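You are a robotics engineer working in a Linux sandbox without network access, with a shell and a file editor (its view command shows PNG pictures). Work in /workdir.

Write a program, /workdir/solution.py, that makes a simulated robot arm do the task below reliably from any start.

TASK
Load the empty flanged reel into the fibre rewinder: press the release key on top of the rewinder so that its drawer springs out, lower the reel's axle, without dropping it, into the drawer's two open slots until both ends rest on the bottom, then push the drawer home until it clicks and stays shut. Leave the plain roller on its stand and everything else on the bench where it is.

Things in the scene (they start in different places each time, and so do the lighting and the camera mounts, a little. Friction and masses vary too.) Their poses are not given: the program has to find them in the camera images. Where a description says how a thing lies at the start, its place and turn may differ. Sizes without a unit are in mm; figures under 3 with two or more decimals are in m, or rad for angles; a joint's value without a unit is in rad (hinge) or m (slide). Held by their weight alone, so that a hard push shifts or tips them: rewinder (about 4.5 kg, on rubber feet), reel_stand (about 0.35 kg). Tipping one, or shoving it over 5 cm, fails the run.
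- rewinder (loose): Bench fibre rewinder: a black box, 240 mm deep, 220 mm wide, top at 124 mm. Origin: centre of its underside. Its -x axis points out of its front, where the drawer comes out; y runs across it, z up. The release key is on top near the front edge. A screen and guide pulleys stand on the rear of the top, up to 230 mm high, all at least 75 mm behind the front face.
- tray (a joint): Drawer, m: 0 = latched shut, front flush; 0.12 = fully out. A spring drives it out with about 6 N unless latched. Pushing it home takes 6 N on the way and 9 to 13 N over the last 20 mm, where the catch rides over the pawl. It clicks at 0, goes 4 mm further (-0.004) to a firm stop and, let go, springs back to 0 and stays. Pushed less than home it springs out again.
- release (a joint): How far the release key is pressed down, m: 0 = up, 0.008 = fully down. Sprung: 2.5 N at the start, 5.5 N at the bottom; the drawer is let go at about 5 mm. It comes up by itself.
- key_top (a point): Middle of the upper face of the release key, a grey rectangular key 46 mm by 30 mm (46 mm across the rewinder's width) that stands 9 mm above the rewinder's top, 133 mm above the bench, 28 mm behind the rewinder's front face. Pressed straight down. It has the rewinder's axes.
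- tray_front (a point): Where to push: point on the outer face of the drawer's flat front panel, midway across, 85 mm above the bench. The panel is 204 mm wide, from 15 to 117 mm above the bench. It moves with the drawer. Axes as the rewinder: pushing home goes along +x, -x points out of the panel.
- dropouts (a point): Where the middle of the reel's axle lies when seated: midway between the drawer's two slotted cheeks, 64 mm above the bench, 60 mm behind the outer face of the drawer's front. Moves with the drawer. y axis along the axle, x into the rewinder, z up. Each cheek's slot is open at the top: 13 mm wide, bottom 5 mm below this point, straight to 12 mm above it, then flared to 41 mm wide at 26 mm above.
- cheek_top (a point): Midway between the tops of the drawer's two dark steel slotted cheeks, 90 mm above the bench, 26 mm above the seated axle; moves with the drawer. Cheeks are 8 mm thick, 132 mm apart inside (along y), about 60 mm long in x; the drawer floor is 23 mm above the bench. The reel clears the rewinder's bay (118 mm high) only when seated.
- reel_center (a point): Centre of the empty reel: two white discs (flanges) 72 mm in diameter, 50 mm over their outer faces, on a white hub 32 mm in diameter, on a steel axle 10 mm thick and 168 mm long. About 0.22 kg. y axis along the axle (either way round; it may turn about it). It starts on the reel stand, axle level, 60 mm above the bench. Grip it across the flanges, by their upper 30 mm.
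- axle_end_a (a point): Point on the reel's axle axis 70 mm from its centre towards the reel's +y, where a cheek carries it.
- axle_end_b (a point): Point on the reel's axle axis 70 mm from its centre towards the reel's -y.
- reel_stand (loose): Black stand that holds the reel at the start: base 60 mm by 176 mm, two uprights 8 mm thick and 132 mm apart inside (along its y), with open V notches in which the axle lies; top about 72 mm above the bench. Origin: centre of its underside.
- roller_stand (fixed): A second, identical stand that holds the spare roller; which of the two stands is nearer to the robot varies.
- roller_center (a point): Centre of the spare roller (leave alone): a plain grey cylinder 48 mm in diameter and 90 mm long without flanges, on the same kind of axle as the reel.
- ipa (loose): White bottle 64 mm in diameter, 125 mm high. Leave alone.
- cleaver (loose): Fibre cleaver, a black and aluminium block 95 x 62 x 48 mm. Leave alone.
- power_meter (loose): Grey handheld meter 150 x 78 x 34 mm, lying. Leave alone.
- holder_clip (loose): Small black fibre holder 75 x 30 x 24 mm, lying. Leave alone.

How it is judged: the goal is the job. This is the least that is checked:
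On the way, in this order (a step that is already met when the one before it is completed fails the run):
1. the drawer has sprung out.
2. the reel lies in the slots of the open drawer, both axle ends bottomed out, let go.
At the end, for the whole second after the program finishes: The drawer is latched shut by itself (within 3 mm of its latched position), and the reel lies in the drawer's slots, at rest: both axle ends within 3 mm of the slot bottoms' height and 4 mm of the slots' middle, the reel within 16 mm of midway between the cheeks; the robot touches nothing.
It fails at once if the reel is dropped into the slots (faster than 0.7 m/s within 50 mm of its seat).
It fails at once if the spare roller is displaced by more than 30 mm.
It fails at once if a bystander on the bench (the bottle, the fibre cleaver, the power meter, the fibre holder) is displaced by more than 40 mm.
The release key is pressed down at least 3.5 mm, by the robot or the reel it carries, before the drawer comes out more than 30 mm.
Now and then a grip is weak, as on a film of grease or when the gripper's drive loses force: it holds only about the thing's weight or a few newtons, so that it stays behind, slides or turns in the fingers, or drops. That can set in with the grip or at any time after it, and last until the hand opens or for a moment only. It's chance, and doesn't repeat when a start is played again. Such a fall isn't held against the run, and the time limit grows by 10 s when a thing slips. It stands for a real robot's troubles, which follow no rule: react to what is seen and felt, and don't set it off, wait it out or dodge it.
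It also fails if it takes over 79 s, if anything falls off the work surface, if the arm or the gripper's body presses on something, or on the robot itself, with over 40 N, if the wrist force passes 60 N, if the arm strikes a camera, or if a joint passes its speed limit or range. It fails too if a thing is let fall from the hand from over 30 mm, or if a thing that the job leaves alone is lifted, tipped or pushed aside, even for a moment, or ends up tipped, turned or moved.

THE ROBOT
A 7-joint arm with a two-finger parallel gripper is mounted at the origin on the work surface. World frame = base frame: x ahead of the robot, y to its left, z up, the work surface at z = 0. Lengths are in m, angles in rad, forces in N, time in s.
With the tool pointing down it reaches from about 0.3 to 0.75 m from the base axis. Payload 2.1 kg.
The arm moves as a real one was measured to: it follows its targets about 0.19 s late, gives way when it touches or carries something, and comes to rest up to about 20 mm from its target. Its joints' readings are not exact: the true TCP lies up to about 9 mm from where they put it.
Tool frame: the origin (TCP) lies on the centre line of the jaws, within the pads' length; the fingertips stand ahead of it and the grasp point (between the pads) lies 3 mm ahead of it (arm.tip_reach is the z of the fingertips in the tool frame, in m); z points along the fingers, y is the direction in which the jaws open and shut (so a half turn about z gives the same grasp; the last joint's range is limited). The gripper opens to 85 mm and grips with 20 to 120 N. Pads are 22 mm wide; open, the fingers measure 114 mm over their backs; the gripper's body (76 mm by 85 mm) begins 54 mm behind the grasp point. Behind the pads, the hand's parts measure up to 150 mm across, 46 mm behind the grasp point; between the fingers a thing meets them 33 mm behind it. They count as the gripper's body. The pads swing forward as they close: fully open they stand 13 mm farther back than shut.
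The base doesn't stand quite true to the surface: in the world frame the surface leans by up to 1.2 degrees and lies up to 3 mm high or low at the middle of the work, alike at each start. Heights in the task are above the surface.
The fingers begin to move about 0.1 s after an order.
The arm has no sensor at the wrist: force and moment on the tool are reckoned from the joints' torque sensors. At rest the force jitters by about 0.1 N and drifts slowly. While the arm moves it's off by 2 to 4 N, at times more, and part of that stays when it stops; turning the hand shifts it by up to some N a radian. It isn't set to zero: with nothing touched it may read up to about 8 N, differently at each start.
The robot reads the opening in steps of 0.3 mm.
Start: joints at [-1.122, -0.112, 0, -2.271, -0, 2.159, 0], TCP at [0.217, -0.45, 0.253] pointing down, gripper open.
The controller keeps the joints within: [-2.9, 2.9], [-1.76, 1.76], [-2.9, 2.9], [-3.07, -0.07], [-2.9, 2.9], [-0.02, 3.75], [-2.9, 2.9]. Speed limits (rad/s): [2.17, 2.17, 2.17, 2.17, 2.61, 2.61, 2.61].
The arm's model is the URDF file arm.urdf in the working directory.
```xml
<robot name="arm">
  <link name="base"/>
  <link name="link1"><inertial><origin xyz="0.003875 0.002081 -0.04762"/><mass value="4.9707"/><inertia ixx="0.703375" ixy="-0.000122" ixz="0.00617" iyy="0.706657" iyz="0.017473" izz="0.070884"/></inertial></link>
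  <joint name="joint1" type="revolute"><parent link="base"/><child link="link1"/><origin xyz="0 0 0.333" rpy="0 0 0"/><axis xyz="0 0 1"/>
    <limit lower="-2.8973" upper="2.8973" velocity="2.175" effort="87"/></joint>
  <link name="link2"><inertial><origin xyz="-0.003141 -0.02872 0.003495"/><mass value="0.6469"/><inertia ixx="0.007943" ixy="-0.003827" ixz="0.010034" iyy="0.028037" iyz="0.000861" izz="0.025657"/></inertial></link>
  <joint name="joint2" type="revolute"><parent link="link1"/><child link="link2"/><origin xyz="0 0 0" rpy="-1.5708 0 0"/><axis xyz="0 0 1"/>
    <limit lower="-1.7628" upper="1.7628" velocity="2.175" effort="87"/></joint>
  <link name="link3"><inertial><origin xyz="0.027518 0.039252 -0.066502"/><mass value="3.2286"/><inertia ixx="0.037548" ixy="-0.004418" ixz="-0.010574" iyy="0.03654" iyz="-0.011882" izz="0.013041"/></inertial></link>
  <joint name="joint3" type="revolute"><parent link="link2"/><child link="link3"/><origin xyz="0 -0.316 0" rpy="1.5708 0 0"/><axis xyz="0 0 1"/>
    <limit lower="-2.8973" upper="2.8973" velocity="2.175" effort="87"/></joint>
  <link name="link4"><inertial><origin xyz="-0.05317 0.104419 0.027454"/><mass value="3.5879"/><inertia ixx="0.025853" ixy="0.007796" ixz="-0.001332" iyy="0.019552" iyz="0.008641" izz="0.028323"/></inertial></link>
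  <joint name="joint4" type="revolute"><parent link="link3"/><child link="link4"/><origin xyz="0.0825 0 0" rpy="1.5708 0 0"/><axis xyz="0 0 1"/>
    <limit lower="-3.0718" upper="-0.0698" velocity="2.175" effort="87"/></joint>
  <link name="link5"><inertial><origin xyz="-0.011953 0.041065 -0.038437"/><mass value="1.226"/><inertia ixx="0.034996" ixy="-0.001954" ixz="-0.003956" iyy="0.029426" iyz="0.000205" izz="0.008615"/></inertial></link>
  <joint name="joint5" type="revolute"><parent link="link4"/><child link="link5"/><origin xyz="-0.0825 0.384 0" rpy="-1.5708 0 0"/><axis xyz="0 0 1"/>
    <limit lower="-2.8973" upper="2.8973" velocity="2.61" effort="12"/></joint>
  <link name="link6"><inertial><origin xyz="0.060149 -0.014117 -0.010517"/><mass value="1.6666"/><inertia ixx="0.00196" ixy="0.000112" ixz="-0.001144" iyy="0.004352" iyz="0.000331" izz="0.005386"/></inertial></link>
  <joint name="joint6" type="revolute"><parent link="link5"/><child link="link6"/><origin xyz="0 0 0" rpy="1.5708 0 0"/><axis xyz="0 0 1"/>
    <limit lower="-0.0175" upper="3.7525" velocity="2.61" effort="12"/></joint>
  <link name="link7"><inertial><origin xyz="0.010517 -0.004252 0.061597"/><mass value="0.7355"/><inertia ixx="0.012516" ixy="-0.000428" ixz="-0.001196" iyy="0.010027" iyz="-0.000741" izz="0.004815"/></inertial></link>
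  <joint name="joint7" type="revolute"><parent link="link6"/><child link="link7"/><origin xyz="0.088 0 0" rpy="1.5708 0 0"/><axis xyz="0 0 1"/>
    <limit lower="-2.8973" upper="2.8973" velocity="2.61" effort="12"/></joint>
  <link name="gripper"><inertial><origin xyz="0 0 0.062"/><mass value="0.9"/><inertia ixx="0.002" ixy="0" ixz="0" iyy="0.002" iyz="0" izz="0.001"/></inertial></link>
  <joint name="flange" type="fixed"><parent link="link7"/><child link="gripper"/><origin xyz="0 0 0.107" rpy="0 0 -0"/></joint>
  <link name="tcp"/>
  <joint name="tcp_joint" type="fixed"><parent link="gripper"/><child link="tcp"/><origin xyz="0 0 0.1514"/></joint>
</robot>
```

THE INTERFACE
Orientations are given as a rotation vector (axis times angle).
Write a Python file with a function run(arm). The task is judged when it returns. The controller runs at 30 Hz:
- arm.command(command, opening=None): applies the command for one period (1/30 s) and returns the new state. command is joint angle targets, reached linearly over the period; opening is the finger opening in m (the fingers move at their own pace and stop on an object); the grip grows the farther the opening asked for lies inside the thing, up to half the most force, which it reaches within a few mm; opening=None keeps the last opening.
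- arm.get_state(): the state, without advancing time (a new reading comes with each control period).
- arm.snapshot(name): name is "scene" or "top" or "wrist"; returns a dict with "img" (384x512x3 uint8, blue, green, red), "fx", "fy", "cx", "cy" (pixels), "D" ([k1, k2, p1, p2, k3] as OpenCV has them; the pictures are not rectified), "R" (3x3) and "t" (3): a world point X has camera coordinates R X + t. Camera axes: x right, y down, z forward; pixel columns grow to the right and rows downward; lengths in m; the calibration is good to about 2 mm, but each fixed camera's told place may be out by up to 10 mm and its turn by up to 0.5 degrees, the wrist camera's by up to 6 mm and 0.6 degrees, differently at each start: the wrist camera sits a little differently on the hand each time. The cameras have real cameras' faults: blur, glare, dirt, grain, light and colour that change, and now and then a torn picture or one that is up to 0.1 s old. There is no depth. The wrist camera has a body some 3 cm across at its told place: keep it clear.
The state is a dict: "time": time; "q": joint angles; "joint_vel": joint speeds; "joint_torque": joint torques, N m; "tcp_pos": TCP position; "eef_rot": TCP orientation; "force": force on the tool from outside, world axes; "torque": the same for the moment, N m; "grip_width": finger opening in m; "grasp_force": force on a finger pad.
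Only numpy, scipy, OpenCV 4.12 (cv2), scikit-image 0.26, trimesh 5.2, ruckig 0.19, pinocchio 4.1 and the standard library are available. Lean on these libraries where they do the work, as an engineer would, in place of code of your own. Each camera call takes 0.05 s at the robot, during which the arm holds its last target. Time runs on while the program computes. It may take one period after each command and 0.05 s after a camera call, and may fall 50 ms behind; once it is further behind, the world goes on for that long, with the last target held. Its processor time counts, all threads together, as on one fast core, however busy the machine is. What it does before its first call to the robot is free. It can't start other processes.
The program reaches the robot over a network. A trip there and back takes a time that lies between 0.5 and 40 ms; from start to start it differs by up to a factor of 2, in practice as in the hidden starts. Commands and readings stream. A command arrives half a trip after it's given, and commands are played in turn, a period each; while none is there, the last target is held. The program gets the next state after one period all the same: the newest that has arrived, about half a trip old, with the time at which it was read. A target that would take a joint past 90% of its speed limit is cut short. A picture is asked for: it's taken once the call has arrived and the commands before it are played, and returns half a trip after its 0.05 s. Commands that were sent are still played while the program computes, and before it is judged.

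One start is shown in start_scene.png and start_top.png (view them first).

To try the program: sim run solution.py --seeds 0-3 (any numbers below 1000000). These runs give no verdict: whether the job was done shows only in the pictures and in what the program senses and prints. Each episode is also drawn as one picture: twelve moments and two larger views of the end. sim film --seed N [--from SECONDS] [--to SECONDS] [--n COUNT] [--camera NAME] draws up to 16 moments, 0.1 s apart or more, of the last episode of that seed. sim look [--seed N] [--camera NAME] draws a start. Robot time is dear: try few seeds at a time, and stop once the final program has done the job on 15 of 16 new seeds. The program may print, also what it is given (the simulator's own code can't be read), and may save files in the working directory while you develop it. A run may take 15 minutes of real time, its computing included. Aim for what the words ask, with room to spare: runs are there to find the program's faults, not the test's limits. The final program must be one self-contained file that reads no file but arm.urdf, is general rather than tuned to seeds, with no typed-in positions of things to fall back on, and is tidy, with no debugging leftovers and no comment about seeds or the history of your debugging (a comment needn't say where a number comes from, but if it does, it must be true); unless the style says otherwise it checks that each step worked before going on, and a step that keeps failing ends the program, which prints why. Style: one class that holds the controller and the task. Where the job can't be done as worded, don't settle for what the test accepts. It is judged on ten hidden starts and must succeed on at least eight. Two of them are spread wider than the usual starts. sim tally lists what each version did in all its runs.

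```bash
cd /workdir; ls -la; sim --help; nproc; python3 -V
```

View /workdir/start_scene.png

View /workdir/start_top.png

```text
total 536
drwxr-xr-x  3 agent agent   4096 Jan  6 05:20 .
drwxr-xr-x 23 root  root    4096 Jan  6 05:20 ..
-rw-r--r--  1 agent agent   3563 Jan  1  1970 arm.urdf
drwxr-xr-x  2 agent agent   4096 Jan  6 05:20 pics
-rw-r--r--  1 agent agent 229782 Jan  1  1970 start_scene.png
-rw-r--r--  1 agent agent 295643 Jan  1  1970 start_top.png
usage: sim [-h] {run,look,film,tally} ...

positional arguments:
  {run,look,film,tally}

options:
  -h, --help            show this help message and exit
4
Python 3.13.15
```

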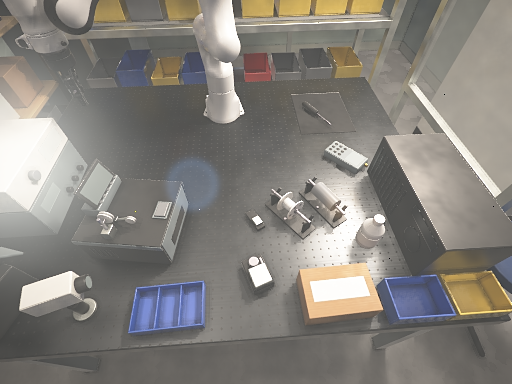

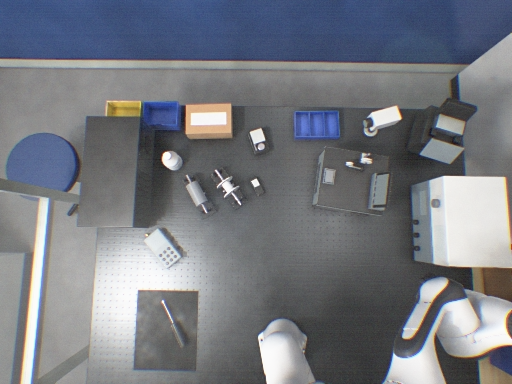

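```bash
cd /workdir; for c in run look film tally; do sim $c --help; done; ls pics; for s in 1 2 3 4 5 6; do sim look --seed $s; done; ls pics
```

```text
usage: sim run [-h] [--seeds SEEDS] [--film] program

positional arguments:
  program

options:
  -h, --help     show this help message and exit
  --seeds SEEDS
  --film
usage: sim look [-h] [--seed SEED] [--camera CAMERA]

options:
  -h, --help       show this help message and exit
  --seed SEED
  --camera CAMERA
usage: sim film [-h] [--seed SEED] [--from START] [--to STOP] [--n N]
                [--camera CAMERA]

options:
  -h, --help       show this help message and exit
  --seed SEED
  --from START
  --to STOP
  --n N
  --camera CAMERA
usage: sim tally [-h] [program]

positional arguments:
  program

options:
  -h, --help  show this help message and exit
picture: /workdir/pics/look_1.png
picture: /workdir/pics/look_2.png
picture: /workdir/pics/look_3.png
picture: /workdir/pics/look_4.png
picture: /workdir/pics/look_5.png
picture: /workdir/pics/look_6.png
look_1.png
look_2.png
look_3.png
look_4.png
look_5.png
look_6.png
```

```bash
cd /workdir; python3 -c "
import cv2,numpy as np
I=[cv2.imread(f'pics/look_{s}.png') for s in range(1,7)]
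print(I[0].shape)
cv2.imwrite('m.png',np.vstack([np.hstack(I[i:i+2]) for i in (0,2,4)]))"
```

View /workdir/m.png

```text
(384, 512, 3)
```

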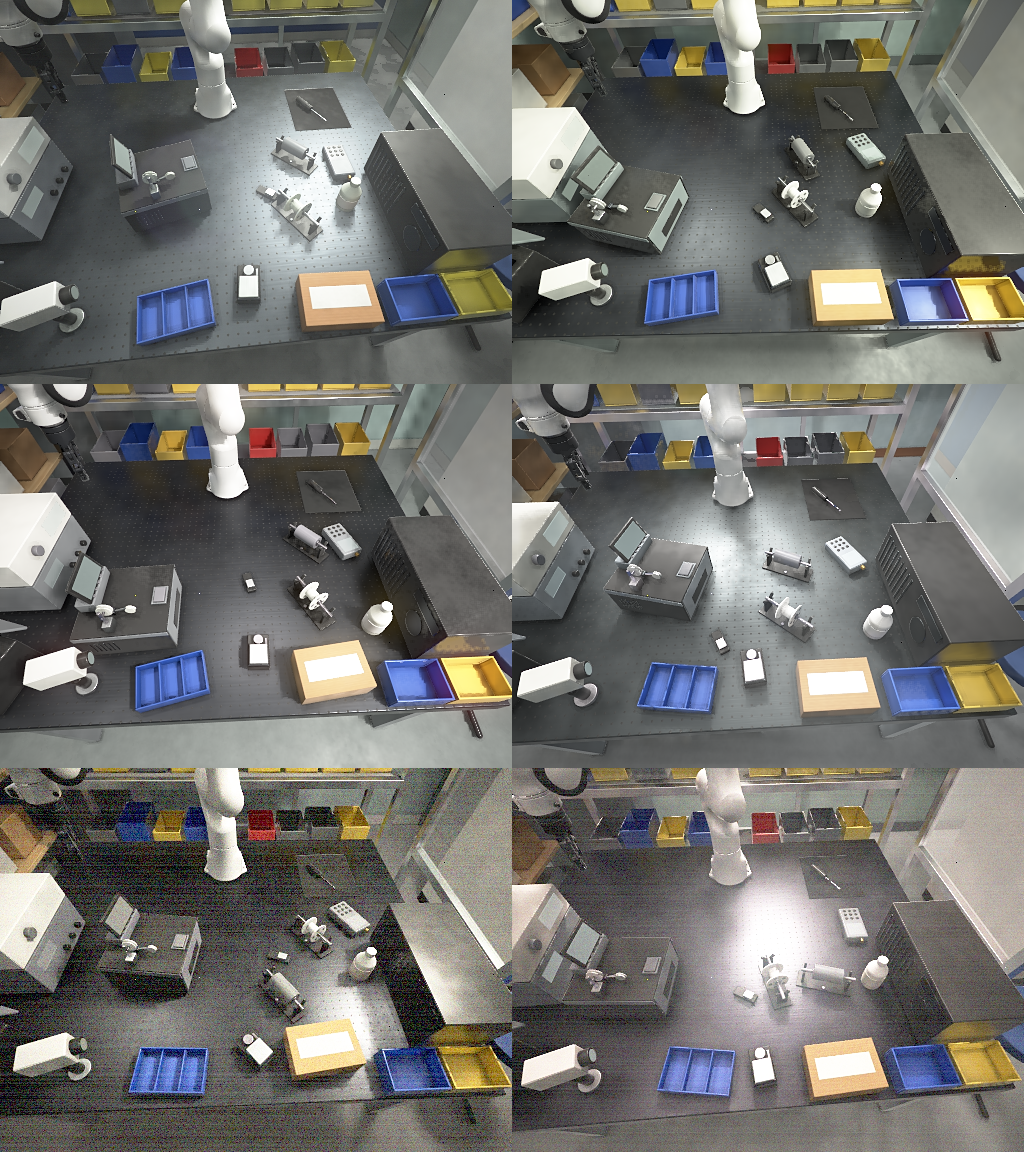

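```bash
cd /workdir; for s in 1 2 3 4 5 6; do sim look --seed $s --camera top; done; sim look --seed 1 --camera wrist; ls pics; python3 -c "
import cv2,numpy as np,glob
I=[cv2.imread(f) for f in sorted(glob.glob('pics/*top*'))]
cv2.imwrite('m.png',np.vstack([np.hstack(I[i:i+2]) for i in (0,2,4)]))"
```

```text
picture: /workdir/pics/look_7.png
picture: /workdir/pics/look_8.png
picture: /workdir/pics/look_9.png
picture: /workdir/pics/look_10.png
picture: /workdir/pics/look_11.png
picture: /workdir/pics/look_12.png
picture: /workdir/pics/look_13.png
look_1.png
look_10.png
look_11.png
look_12.png
look_13.png
look_2.png
look_3.png
look_4.png
look_5.png
look_6.png
look_7.png
look_8.png
look_9.png
Traceback (most recent call last):
  File "<string>", line 4, in <module>
    cv2.imwrite('m.png',np.vstack([np.hstack(I[i:i+2]) for i in (0,2,4)]))
                                   ~~~~~~~~~^^^^^^^^^^
ValueError: need at least one array to concatenate
```

```bash
cd /workdir; python3 -c "
import cv2,numpy as np,glob
I=[cv2.imread(f'pics/look_{i}.png') for i in range(7,13)]
cv2.imwrite('m.png',np.vstack([np.hstack(I[i:i+2]) for i in (0,2,4)]))"
```

View /workdir/m.png

View /workdir/pics/look_13.png

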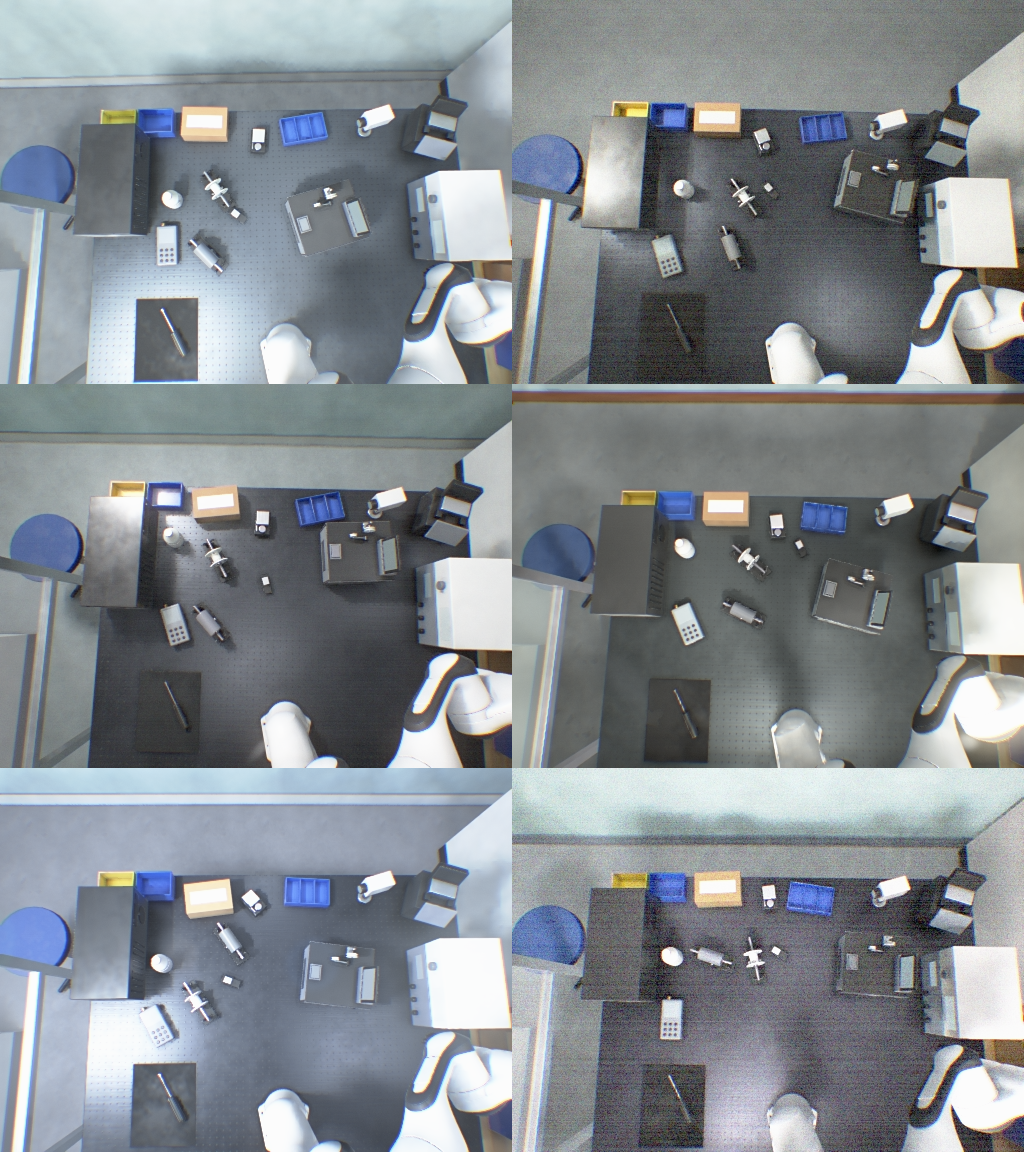

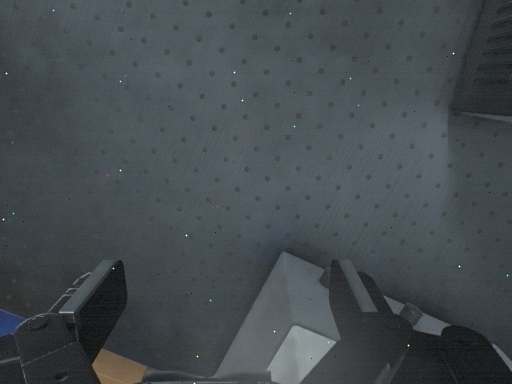

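```bash
mkdir -p /workdir/dev /workdir/data; cd /workdir; cat > dev/survey.py <<'E'
import numpy as np, pinocchio as pin, pickle, time, os
from scipy.spatial.transform import Rotation as Rot
m=pin.buildModelFromUrdf('arm.urdf'); d=m.createData(); F=m.getFrameId('tcp')
def fk(q):
    pin.framesForwardKinematics(m,d,q); return d.oMf[F].translation.copy(),d.oMf[F].rotation.copy()
def ik(p,R,q):
    q=q.copy()
    for i in range(50):
        P,Q=fk(q); e=np.r_[p-P,pin.log3(R@Q.T)]
        J=pin.computeFrameJacobian(m,d,q,F,pin.LOCAL_WORLD_ALIGNED)
        Ji=np.linalg.pinv(J); n=np.zeros(7); n[2]=-q[2]
        q+=.5*(Ji@e+(np.eye(7)-Ji@J)@n)
    return q
def down(y): return Rot.from_euler('z',y).as_matrix()@np.diag([1,-1,-1.])
def run(arm):
    log=[];pics=[]
    s=arm.get_state(); print(s, arm.tip_reach, [a for a in dir(arm) if a[0]!='_'])
    q=np.array(s['q'])
    def snap(n):
        p=arm.snapshot(n); p['name']=n; p['state']=arm.get_state(); pics.append(p); return p
    for n in ('top','scene','top','scene','wrist'): p=snap(n)
    P,Q=fk(q); print(P,Q); print('cam in tool',Q.T@(-p['R'].T@p['t']-P),Q.T@p['R'].T,p['fx'],p['D'])
    def go(p,y,T,o=None):
        nonlocal q
        g=ik(np.array(p),down(y),q); n=int(T*30)
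        for i in range(n+30):
            u=min(1,(i+1)/n); c=q+(g-q)*(10*u**3-15*u**4+6*u**5)
            s=arm.command(c,o); log.append((c,s))
        q=g; print(p,np.round(s['tcp_pos']-np.array(p),4),np.round(s['force'],1))
    go([.3,-.3,.36],-.8,1.5)
    go([.45,-.15,.33],0,1.5); snap('wrist');snap('top');snap('scene')
    go([.5,-.12,.28],-1.57,2); snap('wrist');snap('top');snap('scene')
    go([.5,-.0,.22],-1.57,1.2); snap('wrist')
    go([.4,.2,.22],0,2); snap('wrist');snap('top');snap('scene')
    go([.5,.2,.2],0,1,0.0); snap('wrist')
    go([.45,.1,.2],1.2,1.5,0.05); snap('wrist')
    pickle.dump((log,pics),open(f'data/survey_{len(os.listdir("data"))}.pkl','wb'))
E
sim run dev/survey.py --seeds 4; ls data pics
```

```text
seed 4: ran (20.32 s)
  peaks (forces smoothed over 0.04 s; joint_speed as a share of its limit): {'wrist_N': 1.11, 'joint_speed': 0.64}
  printed:
    {'time': 0.0, 'q': array([-1.12199039e+00, -1.06939503e-01,  1.28919009e-05, -2.26995310e+00,
            1.15527160e-05,  2.15924254e+00, -3.77390785e-05]), 'joint_vel': array([-0.00076667, -0.00140031, -0.00128402,  0.00046686,  0.00122431,
           -0.00079643, -0.00025459]), 'joint_torque': array([  1.49959867, -27.47148518,   1.30106136,  23.34980711,
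             1.33920749,   2.80247656,   0.07550085]), 'tcp_pos': array([ 0.21694528, -0.45046452,  0.25137158]), 'eef_rot': array([-2.65839711,  1.67028685,  0.00500552]), 'force': array([-4.17414999, -1.01372711, -0.88059532]), 'torque': array([-0.17240964,  0.58224145,  0.18596793]), 'grasp_force': 0.0, 'grip_width': 0.08554199999999999} 0.022 ['IKError', 'command', 'get_state', 'snapshot', 'tip_reach']
    [ 0.21694884 -0.45046281  0.25137158] [[ 4.33927437e-01 -9.00946362e-01 -1.62227002e-03]
     [-9.00939931e-01 -4.33930469e-01  3.40431087e-03]
     [-3.77105388e-03 -1.56560526e-05 -9.99992889e-01]]
    cam in tool [-0.07394681 -0.00769063 -0.12044799] [[-1.00270857e-03  9.56055439e-01  2.93184229e-01]
     [-9.99998789e-01 -1.30761815e-03  8.44002055e-04]
     [ 1.19028578e-03 -2.93183028e-01  9.56055592e-01]] 350.5706666666667 [-0.063  0.06   0.     0.     0.   ]
    [0.3, -0.3, 0.36] [ 0.0046 -0.0075 -0.0029] [-3.5 -0.3  0. ]
    [0.45, -0.15, 0.33] [-0.0066  0.0025 -0.0038] [-1.1 -1.3 -0.7]
    [0.5, -0.12, 0.28] [-0.0084 -0.001  -0.0034] [-2.5  2.  -1.2]
    [0.5, -0.0, 0.22] [-0.0015 -0.0009 -0.0012] [-4.2  0.4  0.8]
    [0.4, 0.2, 0.22] [ 0.0025  0.0009 -0.0039] [ 0.8 -1.  -0.2]
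    [0.5, 0.2, 0.2] [-0.0053 -0.     -0.0042] [-2.7 -2.  -0.2]
    [0.45, 0.1, 0.2] [ 0.0014  0.0025 -0.0046] [ 2.7 -0.3 -1. ]
seed 4 drawn, picture: /workdir/pics/film_1_4.png
1 run
data:
survey_0.pkl

pics:
film_1_4.png
look_1.png
look_10.png
look_11.png
look_12.png
look_13.png
look_2.png
look_3.png
look_4.png
look_5.png
look_6.png
look_7.png
look_8.png
look_9.png
```

```bash
cd /workdir; python3 -c "
import cv2,numpy as np,pickle
np.set_printoptions(precision=4,suppress=True)
log,P=pickle.load(open('data/survey_0.pkl','rb'))
for p in P[:2]: print(p['name'],-p['R'].T@p['t'],p['R'],p['fx'],p['fy'],p['cx'],p['cy'],p['D'], p.keys())
I=[cv2.resize(p['img'],None,fx=1.5,fy=1.5,interpolation=cv2.INTER_CUBIC) for p in P if p['name']=='wrist'][1:]
cv2.imwrite('m.png',np.vstack([np.hstack(I[i:i+2]) for i in (0,2,4)]))"
```

View /workdir/m.png

View /workdir/pics/film_1_4.png

```text
top [0.3416 0.1038 1.2465] [[ 0.0095 -0.9998 -0.0158]
 [-0.9839 -0.0065 -0.1784]
 [ 0.1782  0.0173 -0.9838]] 314.83200000000005 314.44800000000004 253.036 193.50799999999998 [-0.0525  0.0642  0.0005  0.0004 -0.0226] dict_keys(['img', 'fx', 'fy', 'cx', 'cy', 'D', 'R', 't', 'name', 'state'])
scene [1.0173 0.1147 0.7606] [[ 0.0459  0.9989 -0.0037]
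 [ 0.7994 -0.0389 -0.5995]
 [-0.599   0.0246 -0.8004]] 265.70666666666665 265.70666666666665 255.5 191.5 [0.0016 0.     0.     0.     0.    ] dict_keys(['img', 'fx', 'fy', 'cx', 'cy', 'D', 'R', 't', 'name', 'state'])
```

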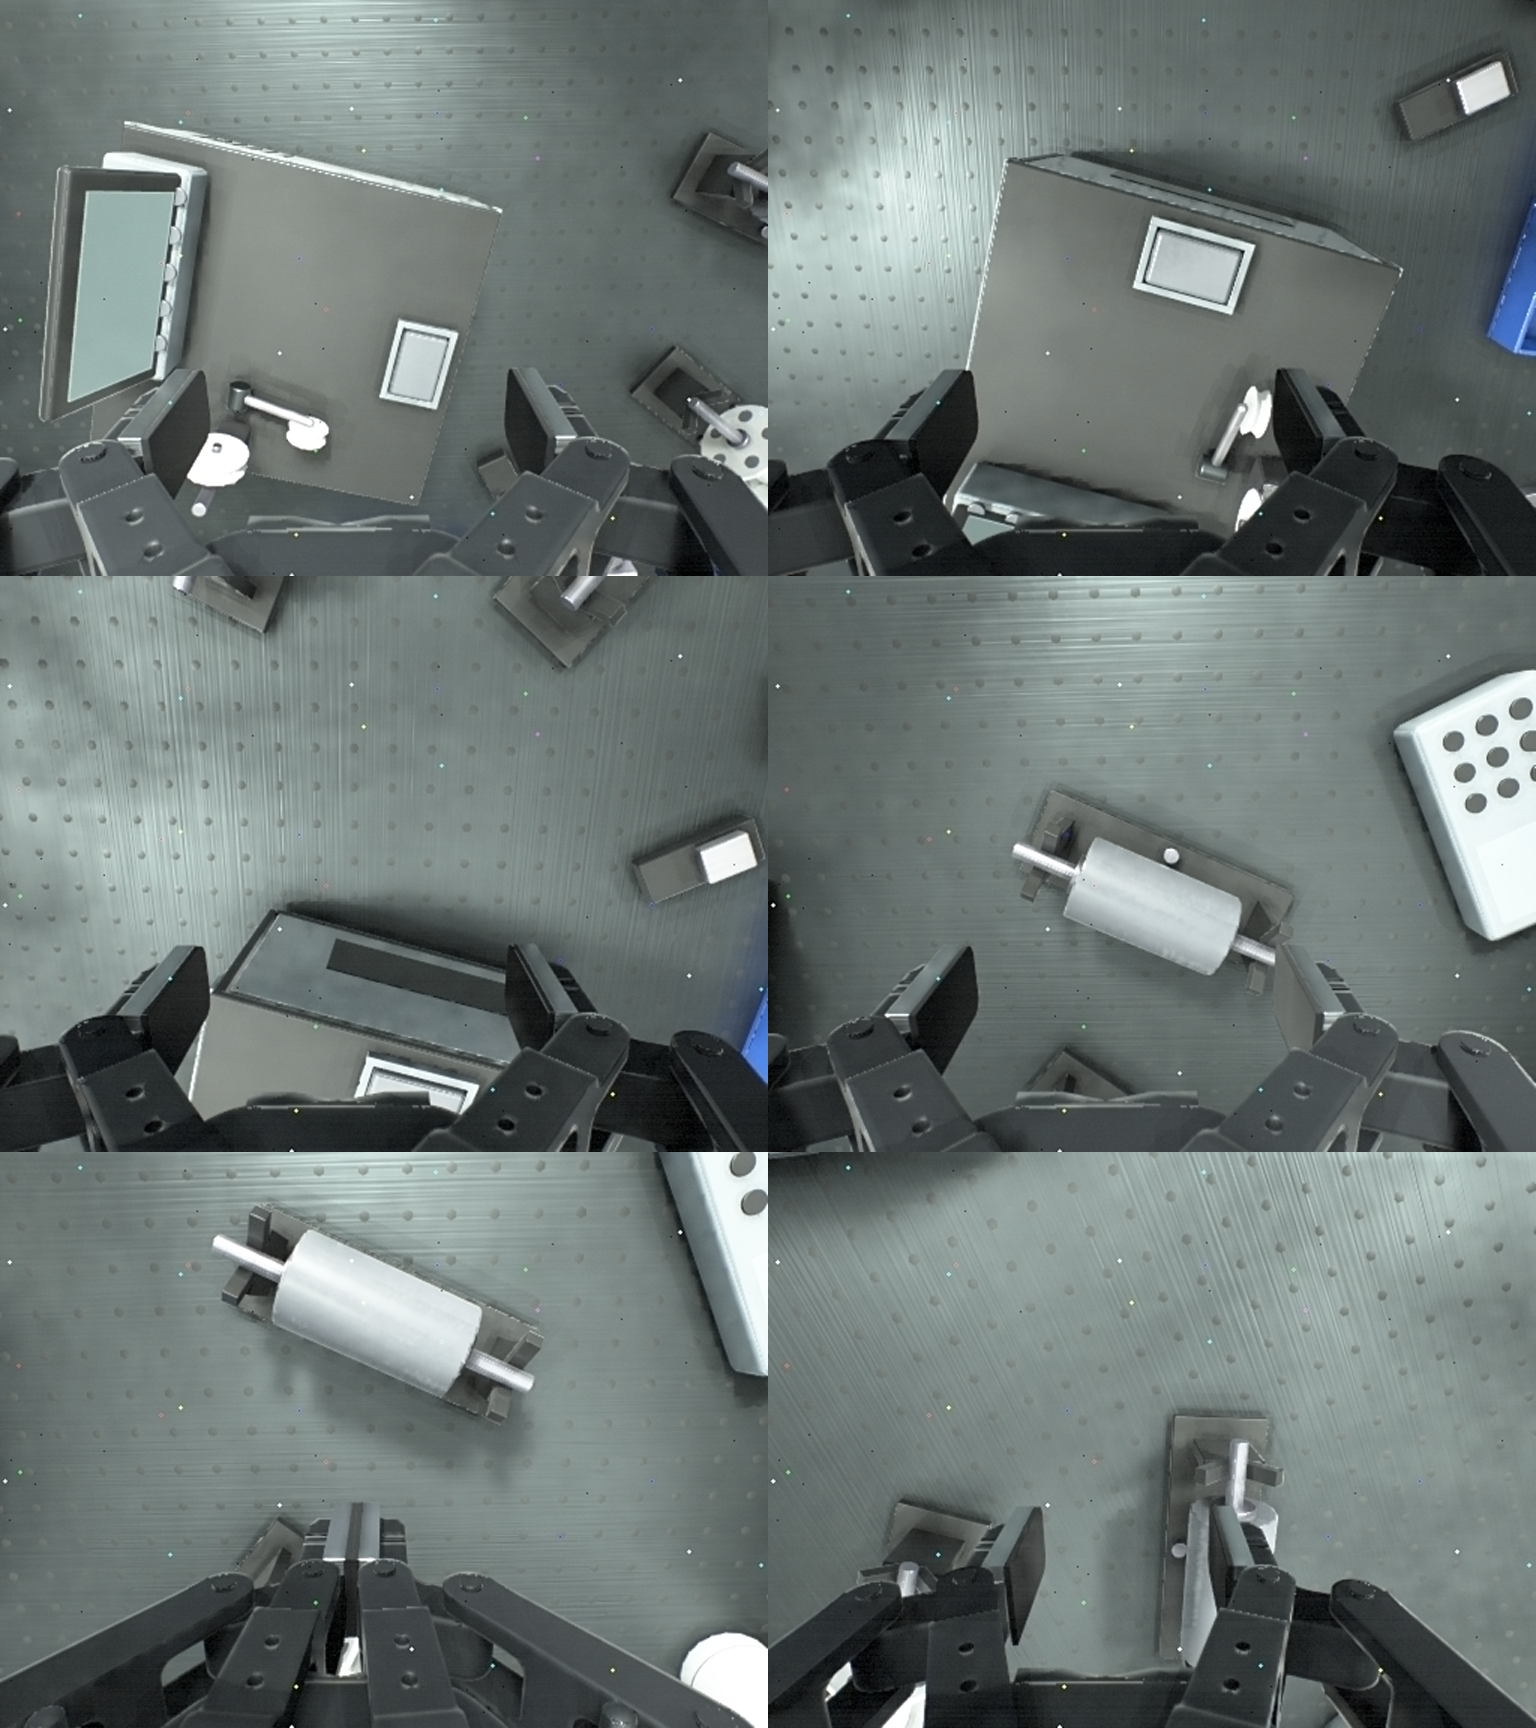

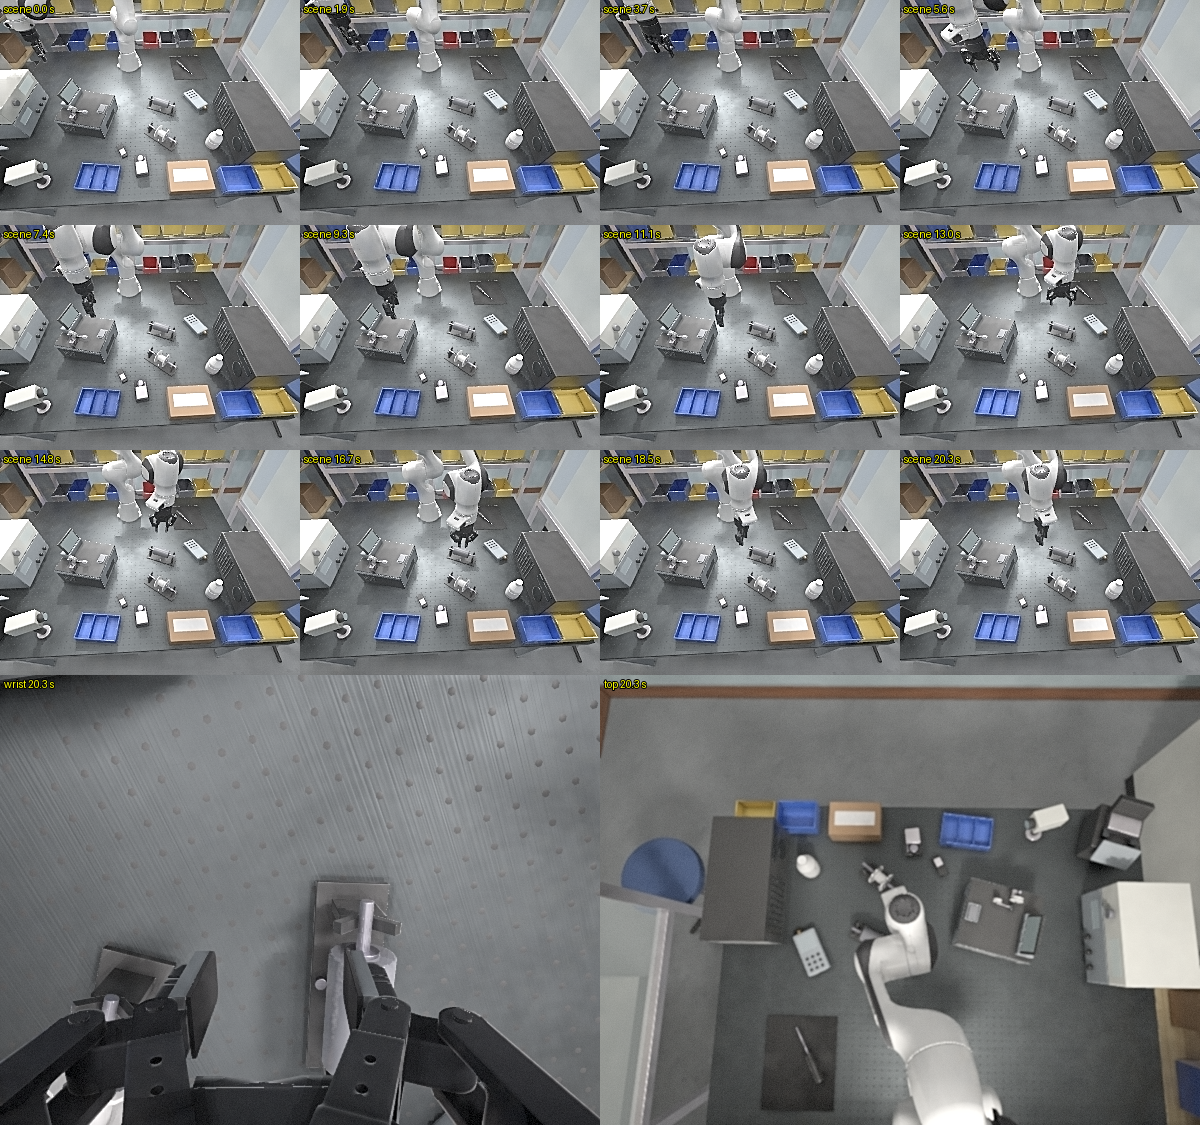

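```bash
cd /workdir; python3 -c "import matplotlib" ; cat > dev/plot.py <<'E'
import cv2,numpy as np
COL=[(255,0,0),(0,160,0),(0,0,255),(200,160,0),(200,0,200),(0,160,200),(0,0,0)]
def plot(t,panels,fn='m.png',W=1400,H=230):
    out=[]
    t=np.array(t)
    for name,Y in panels:
        Y=np.array(Y,float).reshape(len(t),-1); im=np.full((H,W,3),255,np.uint8)
        lo,hi=Y.min(),Y.max()+1e-9
        X=(t-t[0])/(t[-1]-t[0])*(W-70)+60
        for v in np.linspace(lo,hi,6):
            y=int(H-15-(v-lo)/(hi-lo)*(H-30)); cv2.line(im,(60,y),(W,y),(225,)*3); cv2.putText(im,'%.4g'%v,(0,y),0,.4,(0,0,0))
        for s in range(int(t[0])+1,int(t[-1])+1):
            x=int((s-t[0])/(t[-1]-t[0])*(W-70)+60); cv2.line(im,(x,0),(x,H),(235,)*3); cv2.putText(im,str(s),(x,H-2),0,.35,(0,0,0))
        for k in range(Y.shape[1]):
            cv2.polylines(im,[np.c_[X,H-15-(Y[:,k]-lo)/(hi-lo)*(H-30)].astype(np.int32)],False,COL[k%7],1,cv2.LINE_AA)
        cv2.putText(im,name,(70,14),0,.5,(0,0,0)); out.append(im)
    cv2.imwrite(fn,np.vstack(out))
E
python3 -c "
import sys;sys.path.insert(0,'dev')
from plot import *; from survey import *
np.set_printoptions(precision=4,suppress=True)
log,P=pickle.load(open('data/survey_0.pkl','rb'))
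t=np.array([s['time'] for c,s in log]);C=np.array([c for c,s in log]);Q=np.array([s['q'] for c,s in log])
Cd=np.array([np.interp(t-.17,t,C[:,k]) for k in range(7)]).T
plot(t,[('q',Q),('err delayed',Q-Cd),('tcp err',[fk(a)[0]-fk(b)[0] for a,b in zip(Q,Cd)]),('F',[s['force'] for c,s in log]),('w',[s['grip_width'] for c,s in log])])
for p in P:
  if p['name']=='wrist':
    A,B=fk(p['state']['q']); print(p['state']['time'],B.T@(-p['R'].T@p['t']-A),Rot.from_matrix(B.T@p['R'].T).as_rotvec(),p['cx'],p['cy'],p['fy'])
print(Q[-15:]-C[-15:])
"
```

View /workdir/m.png

```text
0.375 [-0.0739 -0.0077 -0.1204] [-0.2344  0.2328 -1.5593] 255.5 191.5 351.584
5.4583 [-0.0739 -0.0077 -0.1204] [-0.2344  0.2328 -1.5595] 255.5 191.5 351.584
8.6833 [-0.0739 -0.0077 -0.1204] [-0.2344  0.2328 -1.5594] 255.5 191.5 351.584
11.125 [-0.074  -0.0077 -0.1204] [-0.2344  0.2328 -1.5594] 255.5 191.5 351.584
14.2083 [-0.074  -0.0077 -0.1205] [-0.2344  0.2328 -1.5594] 255.5 191.5 351.584
16.4333 [-0.0739 -0.0077 -0.1204] [-0.2344  0.2328 -1.5594] 255.5 191.5 351.584
19.0083 [-0.074  -0.0077 -0.1205] [-0.2344  0.2328 -1.5593] 255.5 191.5 351.584
[[ 0.0073  0.0312 -0.0026  0.0285 -0.     -0.0269  0.0171]
 [ 0.0073  0.0312 -0.0026  0.0285  0.     -0.0269  0.0171]
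 [ 0.0073  0.0312 -0.0026  0.0285  0.     -0.0269  0.017 ]
 [ 0.0073  0.0313 -0.0026  0.0285 -0.     -0.0268  0.017 ]
 [ 0.0073  0.0313 -0.0026  0.0285  0.     -0.0268  0.0169]
 [ 0.0073  0.0312 -0.0026  0.0286  0.     -0.0269  0.017 ]
 [ 0.0073  0.0312 -0.0026  0.0285  0.     -0.0269  0.0169]
 [ 0.0072  0.0313 -0.0026  0.0285 -0.     -0.0269  0.0169]
 [ 0.0073  0.0313 -0.0026  0.0285  0.     -0.0269  0.0169]
 [ 0.0073  0.0313 -0.0026  0.0285  0.     -0.0269  0.0169]
 [ 0.0073  0.0312 -0.0026  0.0285 -0.     -0.0268  0.0169]
 [ 0.0073  0.0312 -0.0026  0.0286  0.0001 -0.0269  0.0169]
 [ 0.0073  0.0313 -0.0027  0.0285  0.     -0.0269  0.0169]
 [ 0.0073  0.0313 -0.0026  0.0285  0.     -0.0269  0.0169]
 [ 0.0072  0.0312 -0.0026  0.0285  0.     -0.0269  0.0169]]
Traceback (most recent call last):
  File "<string>", line 1, in <module>
    import matplotlib
ModuleNotFoundError: No module named 'matplotlib'
```

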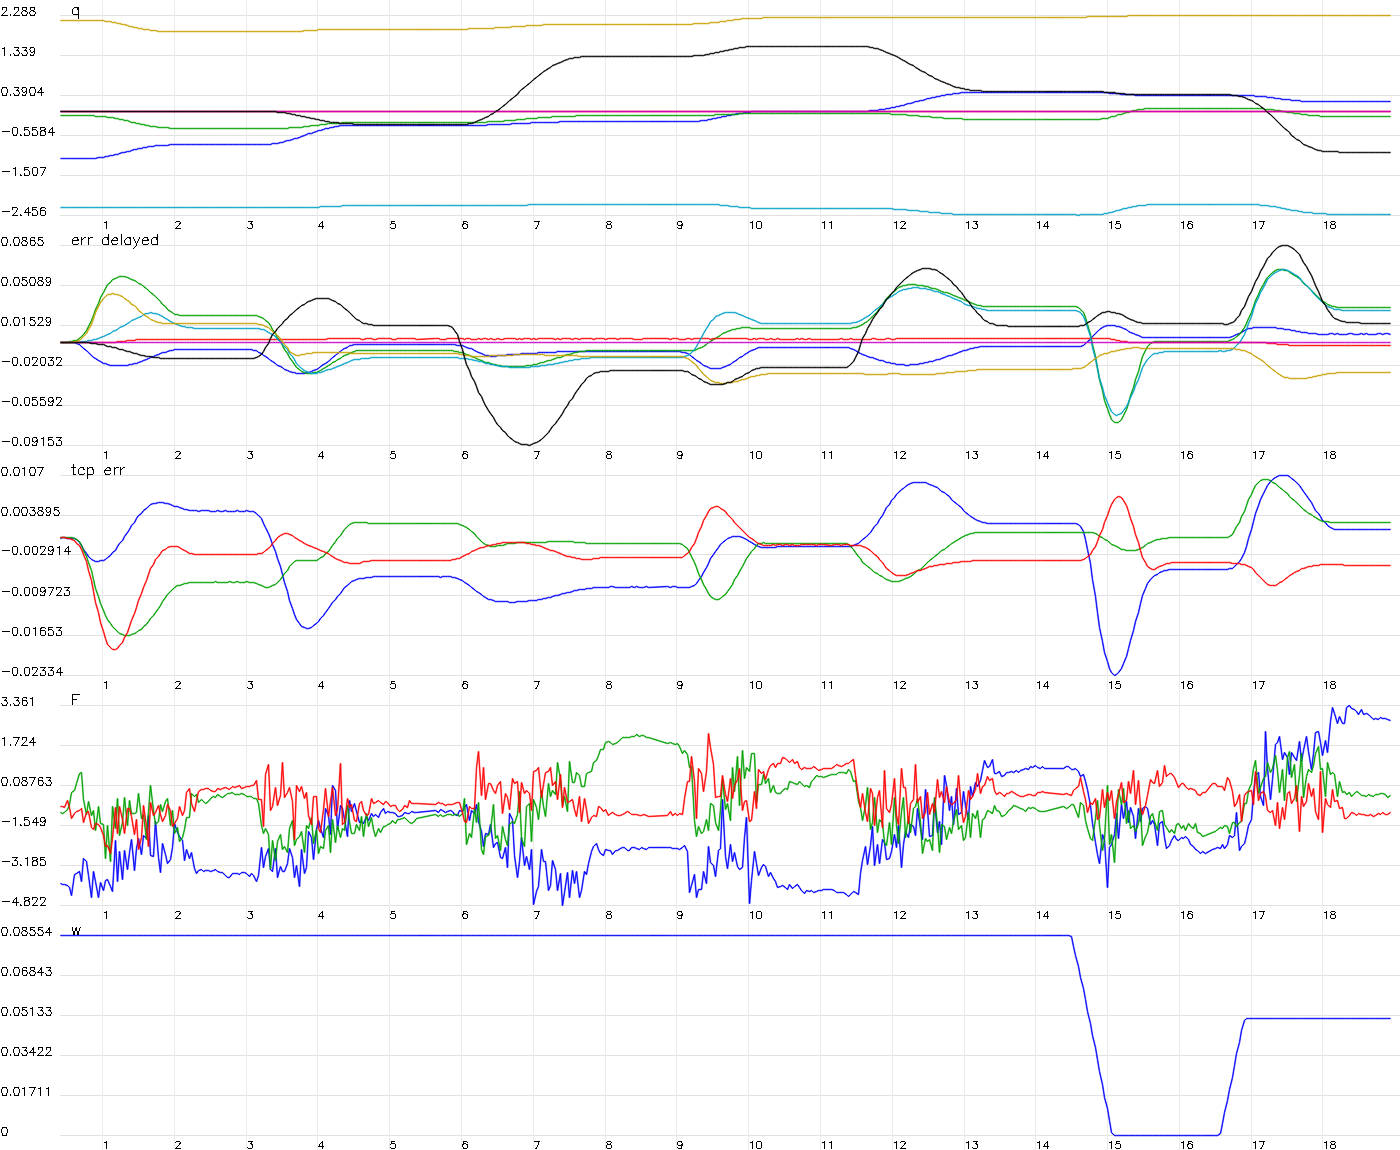

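```bash
cd /workdir; cat > dev/ident.py <<'E'
import sys;sys.path.insert(0,'dev')
from plot import *; from survey import *
from scipy.optimize import least_squares
np.set_printoptions(precision=3,suppress=True,linewidth=150)
log,P=pickle.load(open('data/survey_0.pkl','rb'))
t=np.array([s['time'] for c,s in log]);C=np.array([c for c,s in log]);Q=np.array([s['q'] for c,s in log]);V=np.array([s['joint_vel'] for c,s in log])
Js=np.array([pin.computeFrameJacobian(m,d,q,F,pin.LOCAL_WORLD_ALIGNED).copy() for q in Q])
Jf=np.array([pin.computeFrameJacobian(m,d,q,m.getFrameId('gripper'),pin.LOCAL_WORLD_ALIGNED).copy() for q in Q])
Kq=np.array([40,30,50,25,35,25,10.]);Dq=np.array([4,6,5,5,3,2,1.])
pan=[]
for J,kx in ((Js,400),(Jf,400),(Jf,750)):
  K=np.diag(Kq)+np.einsum('nij,i,nik->njk',J,np.array([kx]*3+[15]*3),J)
  D=np.diag(Dq)+np.einsum('nij,i,nik->njk',J,np.array([37]*3+[2]*3),J)
  Cd=np.array([np.interp(t-.05,t,C[:,k]) for k in range(7)]).T
  tau=np.einsum('njk,nk->nj',K,Cd-Q)-np.einsum('njk,nk->nj',D,V)
  pan.append((str(kx),tau))
  for i in range(1,len(t)):
    if i==len(t)-1 or (np.abs(C[i+1]-C[i]).max()>0 and np.abs(C[i]-C[i-5]).max()==0): print(round(t[i],1),tau[i])
  print()
plot(t,pan+[('v',V.clip(-.3,.3))])
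E
python3 dev/ident.py
```

View /workdir/m.png

```text
2.9 [ 0.486 -1.28   0.08  -0.798  0.246 -1.25   0.3  ]
5.4 [ 0.247 -0.708 -0.001  2.201 -0.084  1.327 -0.352]
8.6 [ 0.678 -0.919  0.172  2.435  0.372  1.538  0.537]
11.0 [ 0.086 -1.011 -0.239  0.395  0.249  1.237  0.542]
14.1 [ 0.45  -1.969  0.088 -0.056 -0.103  0.871 -0.363]
16.4 [-0.422 -1.419 -0.243  2.035 -0.248  1.002 -0.356]
18.9 [-0.493 -2.149 -0.047  0.175 -0.255  1.081 -0.367]

2.9 [ 0.461 -1.746  0.102 -0.241  0.122 -0.705  0.3  ]
5.4 [ 0.222 -0.431 -0.032  1.613 -0.072  0.804 -0.352]
8.6 [ 0.67  -0.559  0.183  1.71   0.21   0.939  0.537]
11.0 [ 0.087 -0.993 -0.234 -0.079  0.199  0.997  0.542]
14.1 [ 0.432 -2.208  0.073 -0.356 -0.12   0.856 -0.363]
16.4 [-0.422 -1.138 -0.234  1.493 -0.151  0.612 -0.356]
18.9 [-0.49  -2.318 -0.059 -0.24  -0.157  1.007 -0.367]

2.9 [ 0.756 -2.675  0.419 -0.143  0.172 -0.903  0.3  ]
5.4 [ 0.166 -0.823 -0.091  2.542 -0.08   1.097 -0.352]
8.6 [ 1.184 -0.991  0.705  2.667  0.262  1.237  0.537]
11.0 [ 0.243 -1.235 -0.079 -0.089  0.209  0.958  0.542]
14.1 [ 0.466 -2.939  0.107 -0.417 -0.118  0.722 -0.363]
16.4 [-0.794 -1.916 -0.605  2.429 -0.169  0.85  -0.356]
18.9 [-0.844 -3.137 -0.412 -0.213 -0.174  0.908 -0.367]
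```

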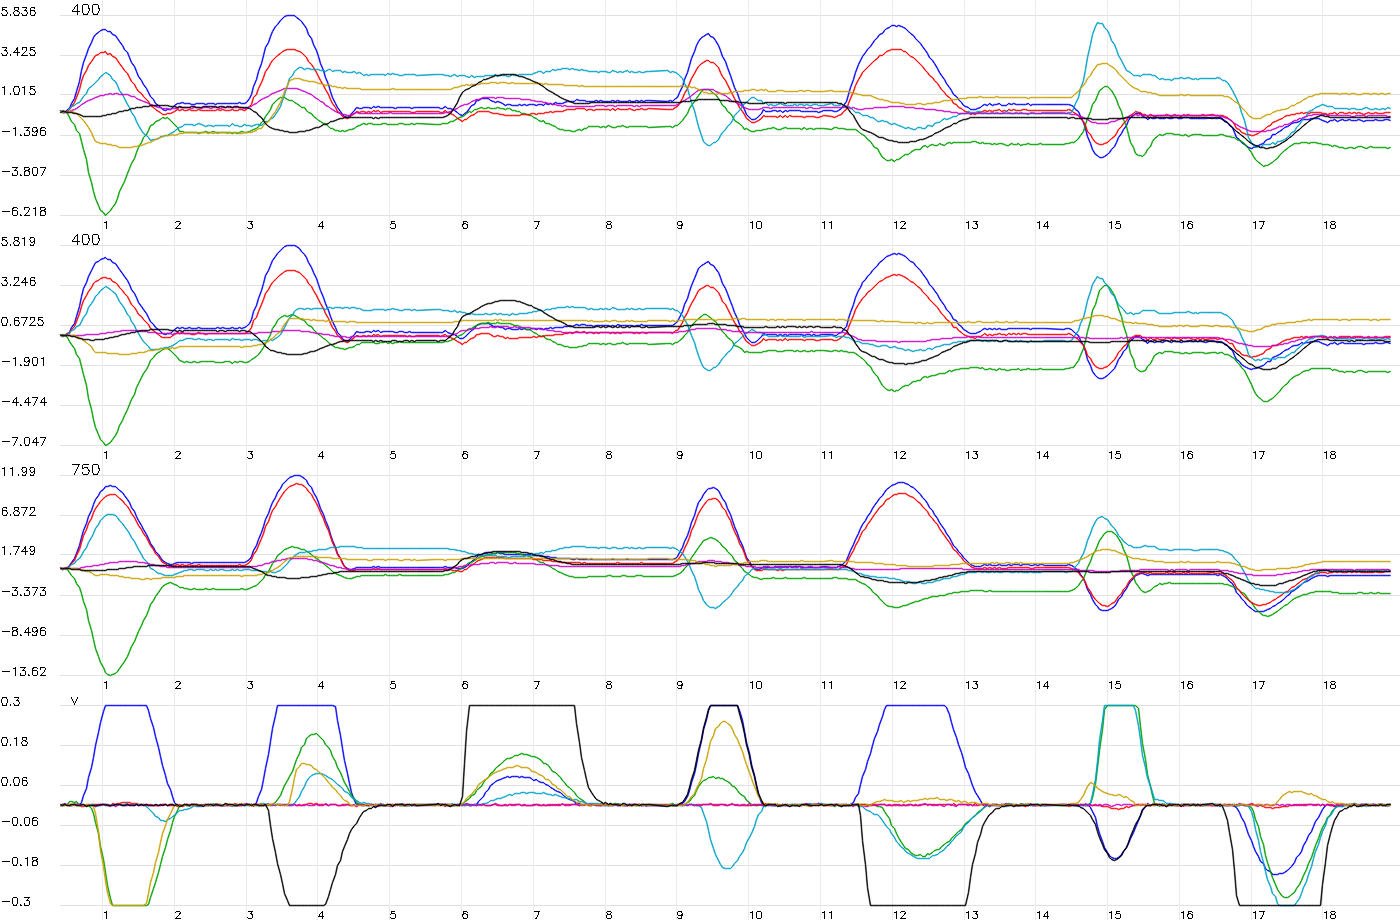

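```bash
cd /workdir; cat > dev/plant.py <<'E'
import sys;sys.path.insert(0,'dev')
from plot import *; from survey import *
np.set_printoptions(precision=3,suppress=True,linewidth=150)
G=m.getFrameId('gripper')
Kq=np.array([40,30,50,25,35,25,10.]);Dq=np.array([4,6,5,5,3,2,1.])
class Plant:
    def __init__(s,q,p):
        s.q=q.copy();s.v=np.zeros(7);s.p=p;s.f=np.zeros(7)
    def step(s,c0,c1,T=1/30,n=4,ext=None):
        p=s.p
        J=pin.computeFrameJacobian(m,d,s.q,G,pin.LOCAL_WORLD_ALIGNED)
        K=np.diag(Kq)+J.T@(np.array([p[0]*400]*3+[p[1]*15]*3)[:,None]*J)
        D=np.diag(Dq*p[4])+J.T@(np.array([p[2]*37]*3+[p[3]*2]*3)[:,None]*J)
        M=pin.crba(m,d,s.q); M=np.triu(M)+np.triu(M,1).T+np.eye(7)*p[5]*.1
        fr=p[7:14];off=p[14:21];h=T/n
        A=np.linalg.inv(M+h*D)
        for i in range(n):
            c=c0+(c1-c0)*(i+1)/n
            v0=A@(M@s.v+h*(K@(c-s.q)-off+(0 if ext is None else ext)))
            for it in range(3):
                for j in range(7):
                    v=v0[j]+h*A[j]@s.f
                    s.f[j]=min(fr[j],max(-fr[j],s.f[j]-v/(h*A[j,j])))
            s.v=v0+h*A@s.f; s.q=s.q+h*s.v
        return s.q
if __name__=='__main__':
    from scipy.optimize import least_squares
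    log,P=pickle.load(open('data/survey_0.pkl','rb'))
    t=np.array([s['time'] for c,s in log]);C=np.array([c for c,s in log]);Q=np.array([s['q'] for c,s in log])
    def sim(p):
        x=np.arange(len(t)); Cd=np.array([np.interp(x-p[6],x,C[:,k]) for k in range(7)]).T
        pl=Plant(Q[0],p); return np.array([Q[0]]+[pl.step(Cd[i-1],Cd[i],n=2) for i in range(1,len(t))])
    p0=np.r_[1,1,1,1,1,1,1.5,.45,.9,.5,1,.7,.85,.45,0,-1.4,0,.7,0,.1,.09]
    r=least_squares(lambda p:np.r_[(sim(p)-Q).ravel(),(p-p0)*.003],p0,diff_step=None,x_scale=1,max_nfev=15)
    print(r.x,np.std(sim(r.x)-Q,0)); np.save('dev/plant.npy',r.x)
E
time python3 dev/plant.py
```

```text
[ 0.867  0.67   0.851  0.61   1.03   0.071  3.569  0.769  0.911  0.669  0.992  0.7    0.803  0.372 -0.026 -1.176  0.072  0.496  0.001 -0.012  0.073] [0.001 0.001 0.001 0.001 0.    0.001 0.001]

real	0m16.540s
user	0m19.600s
sys	0m0.060s
```

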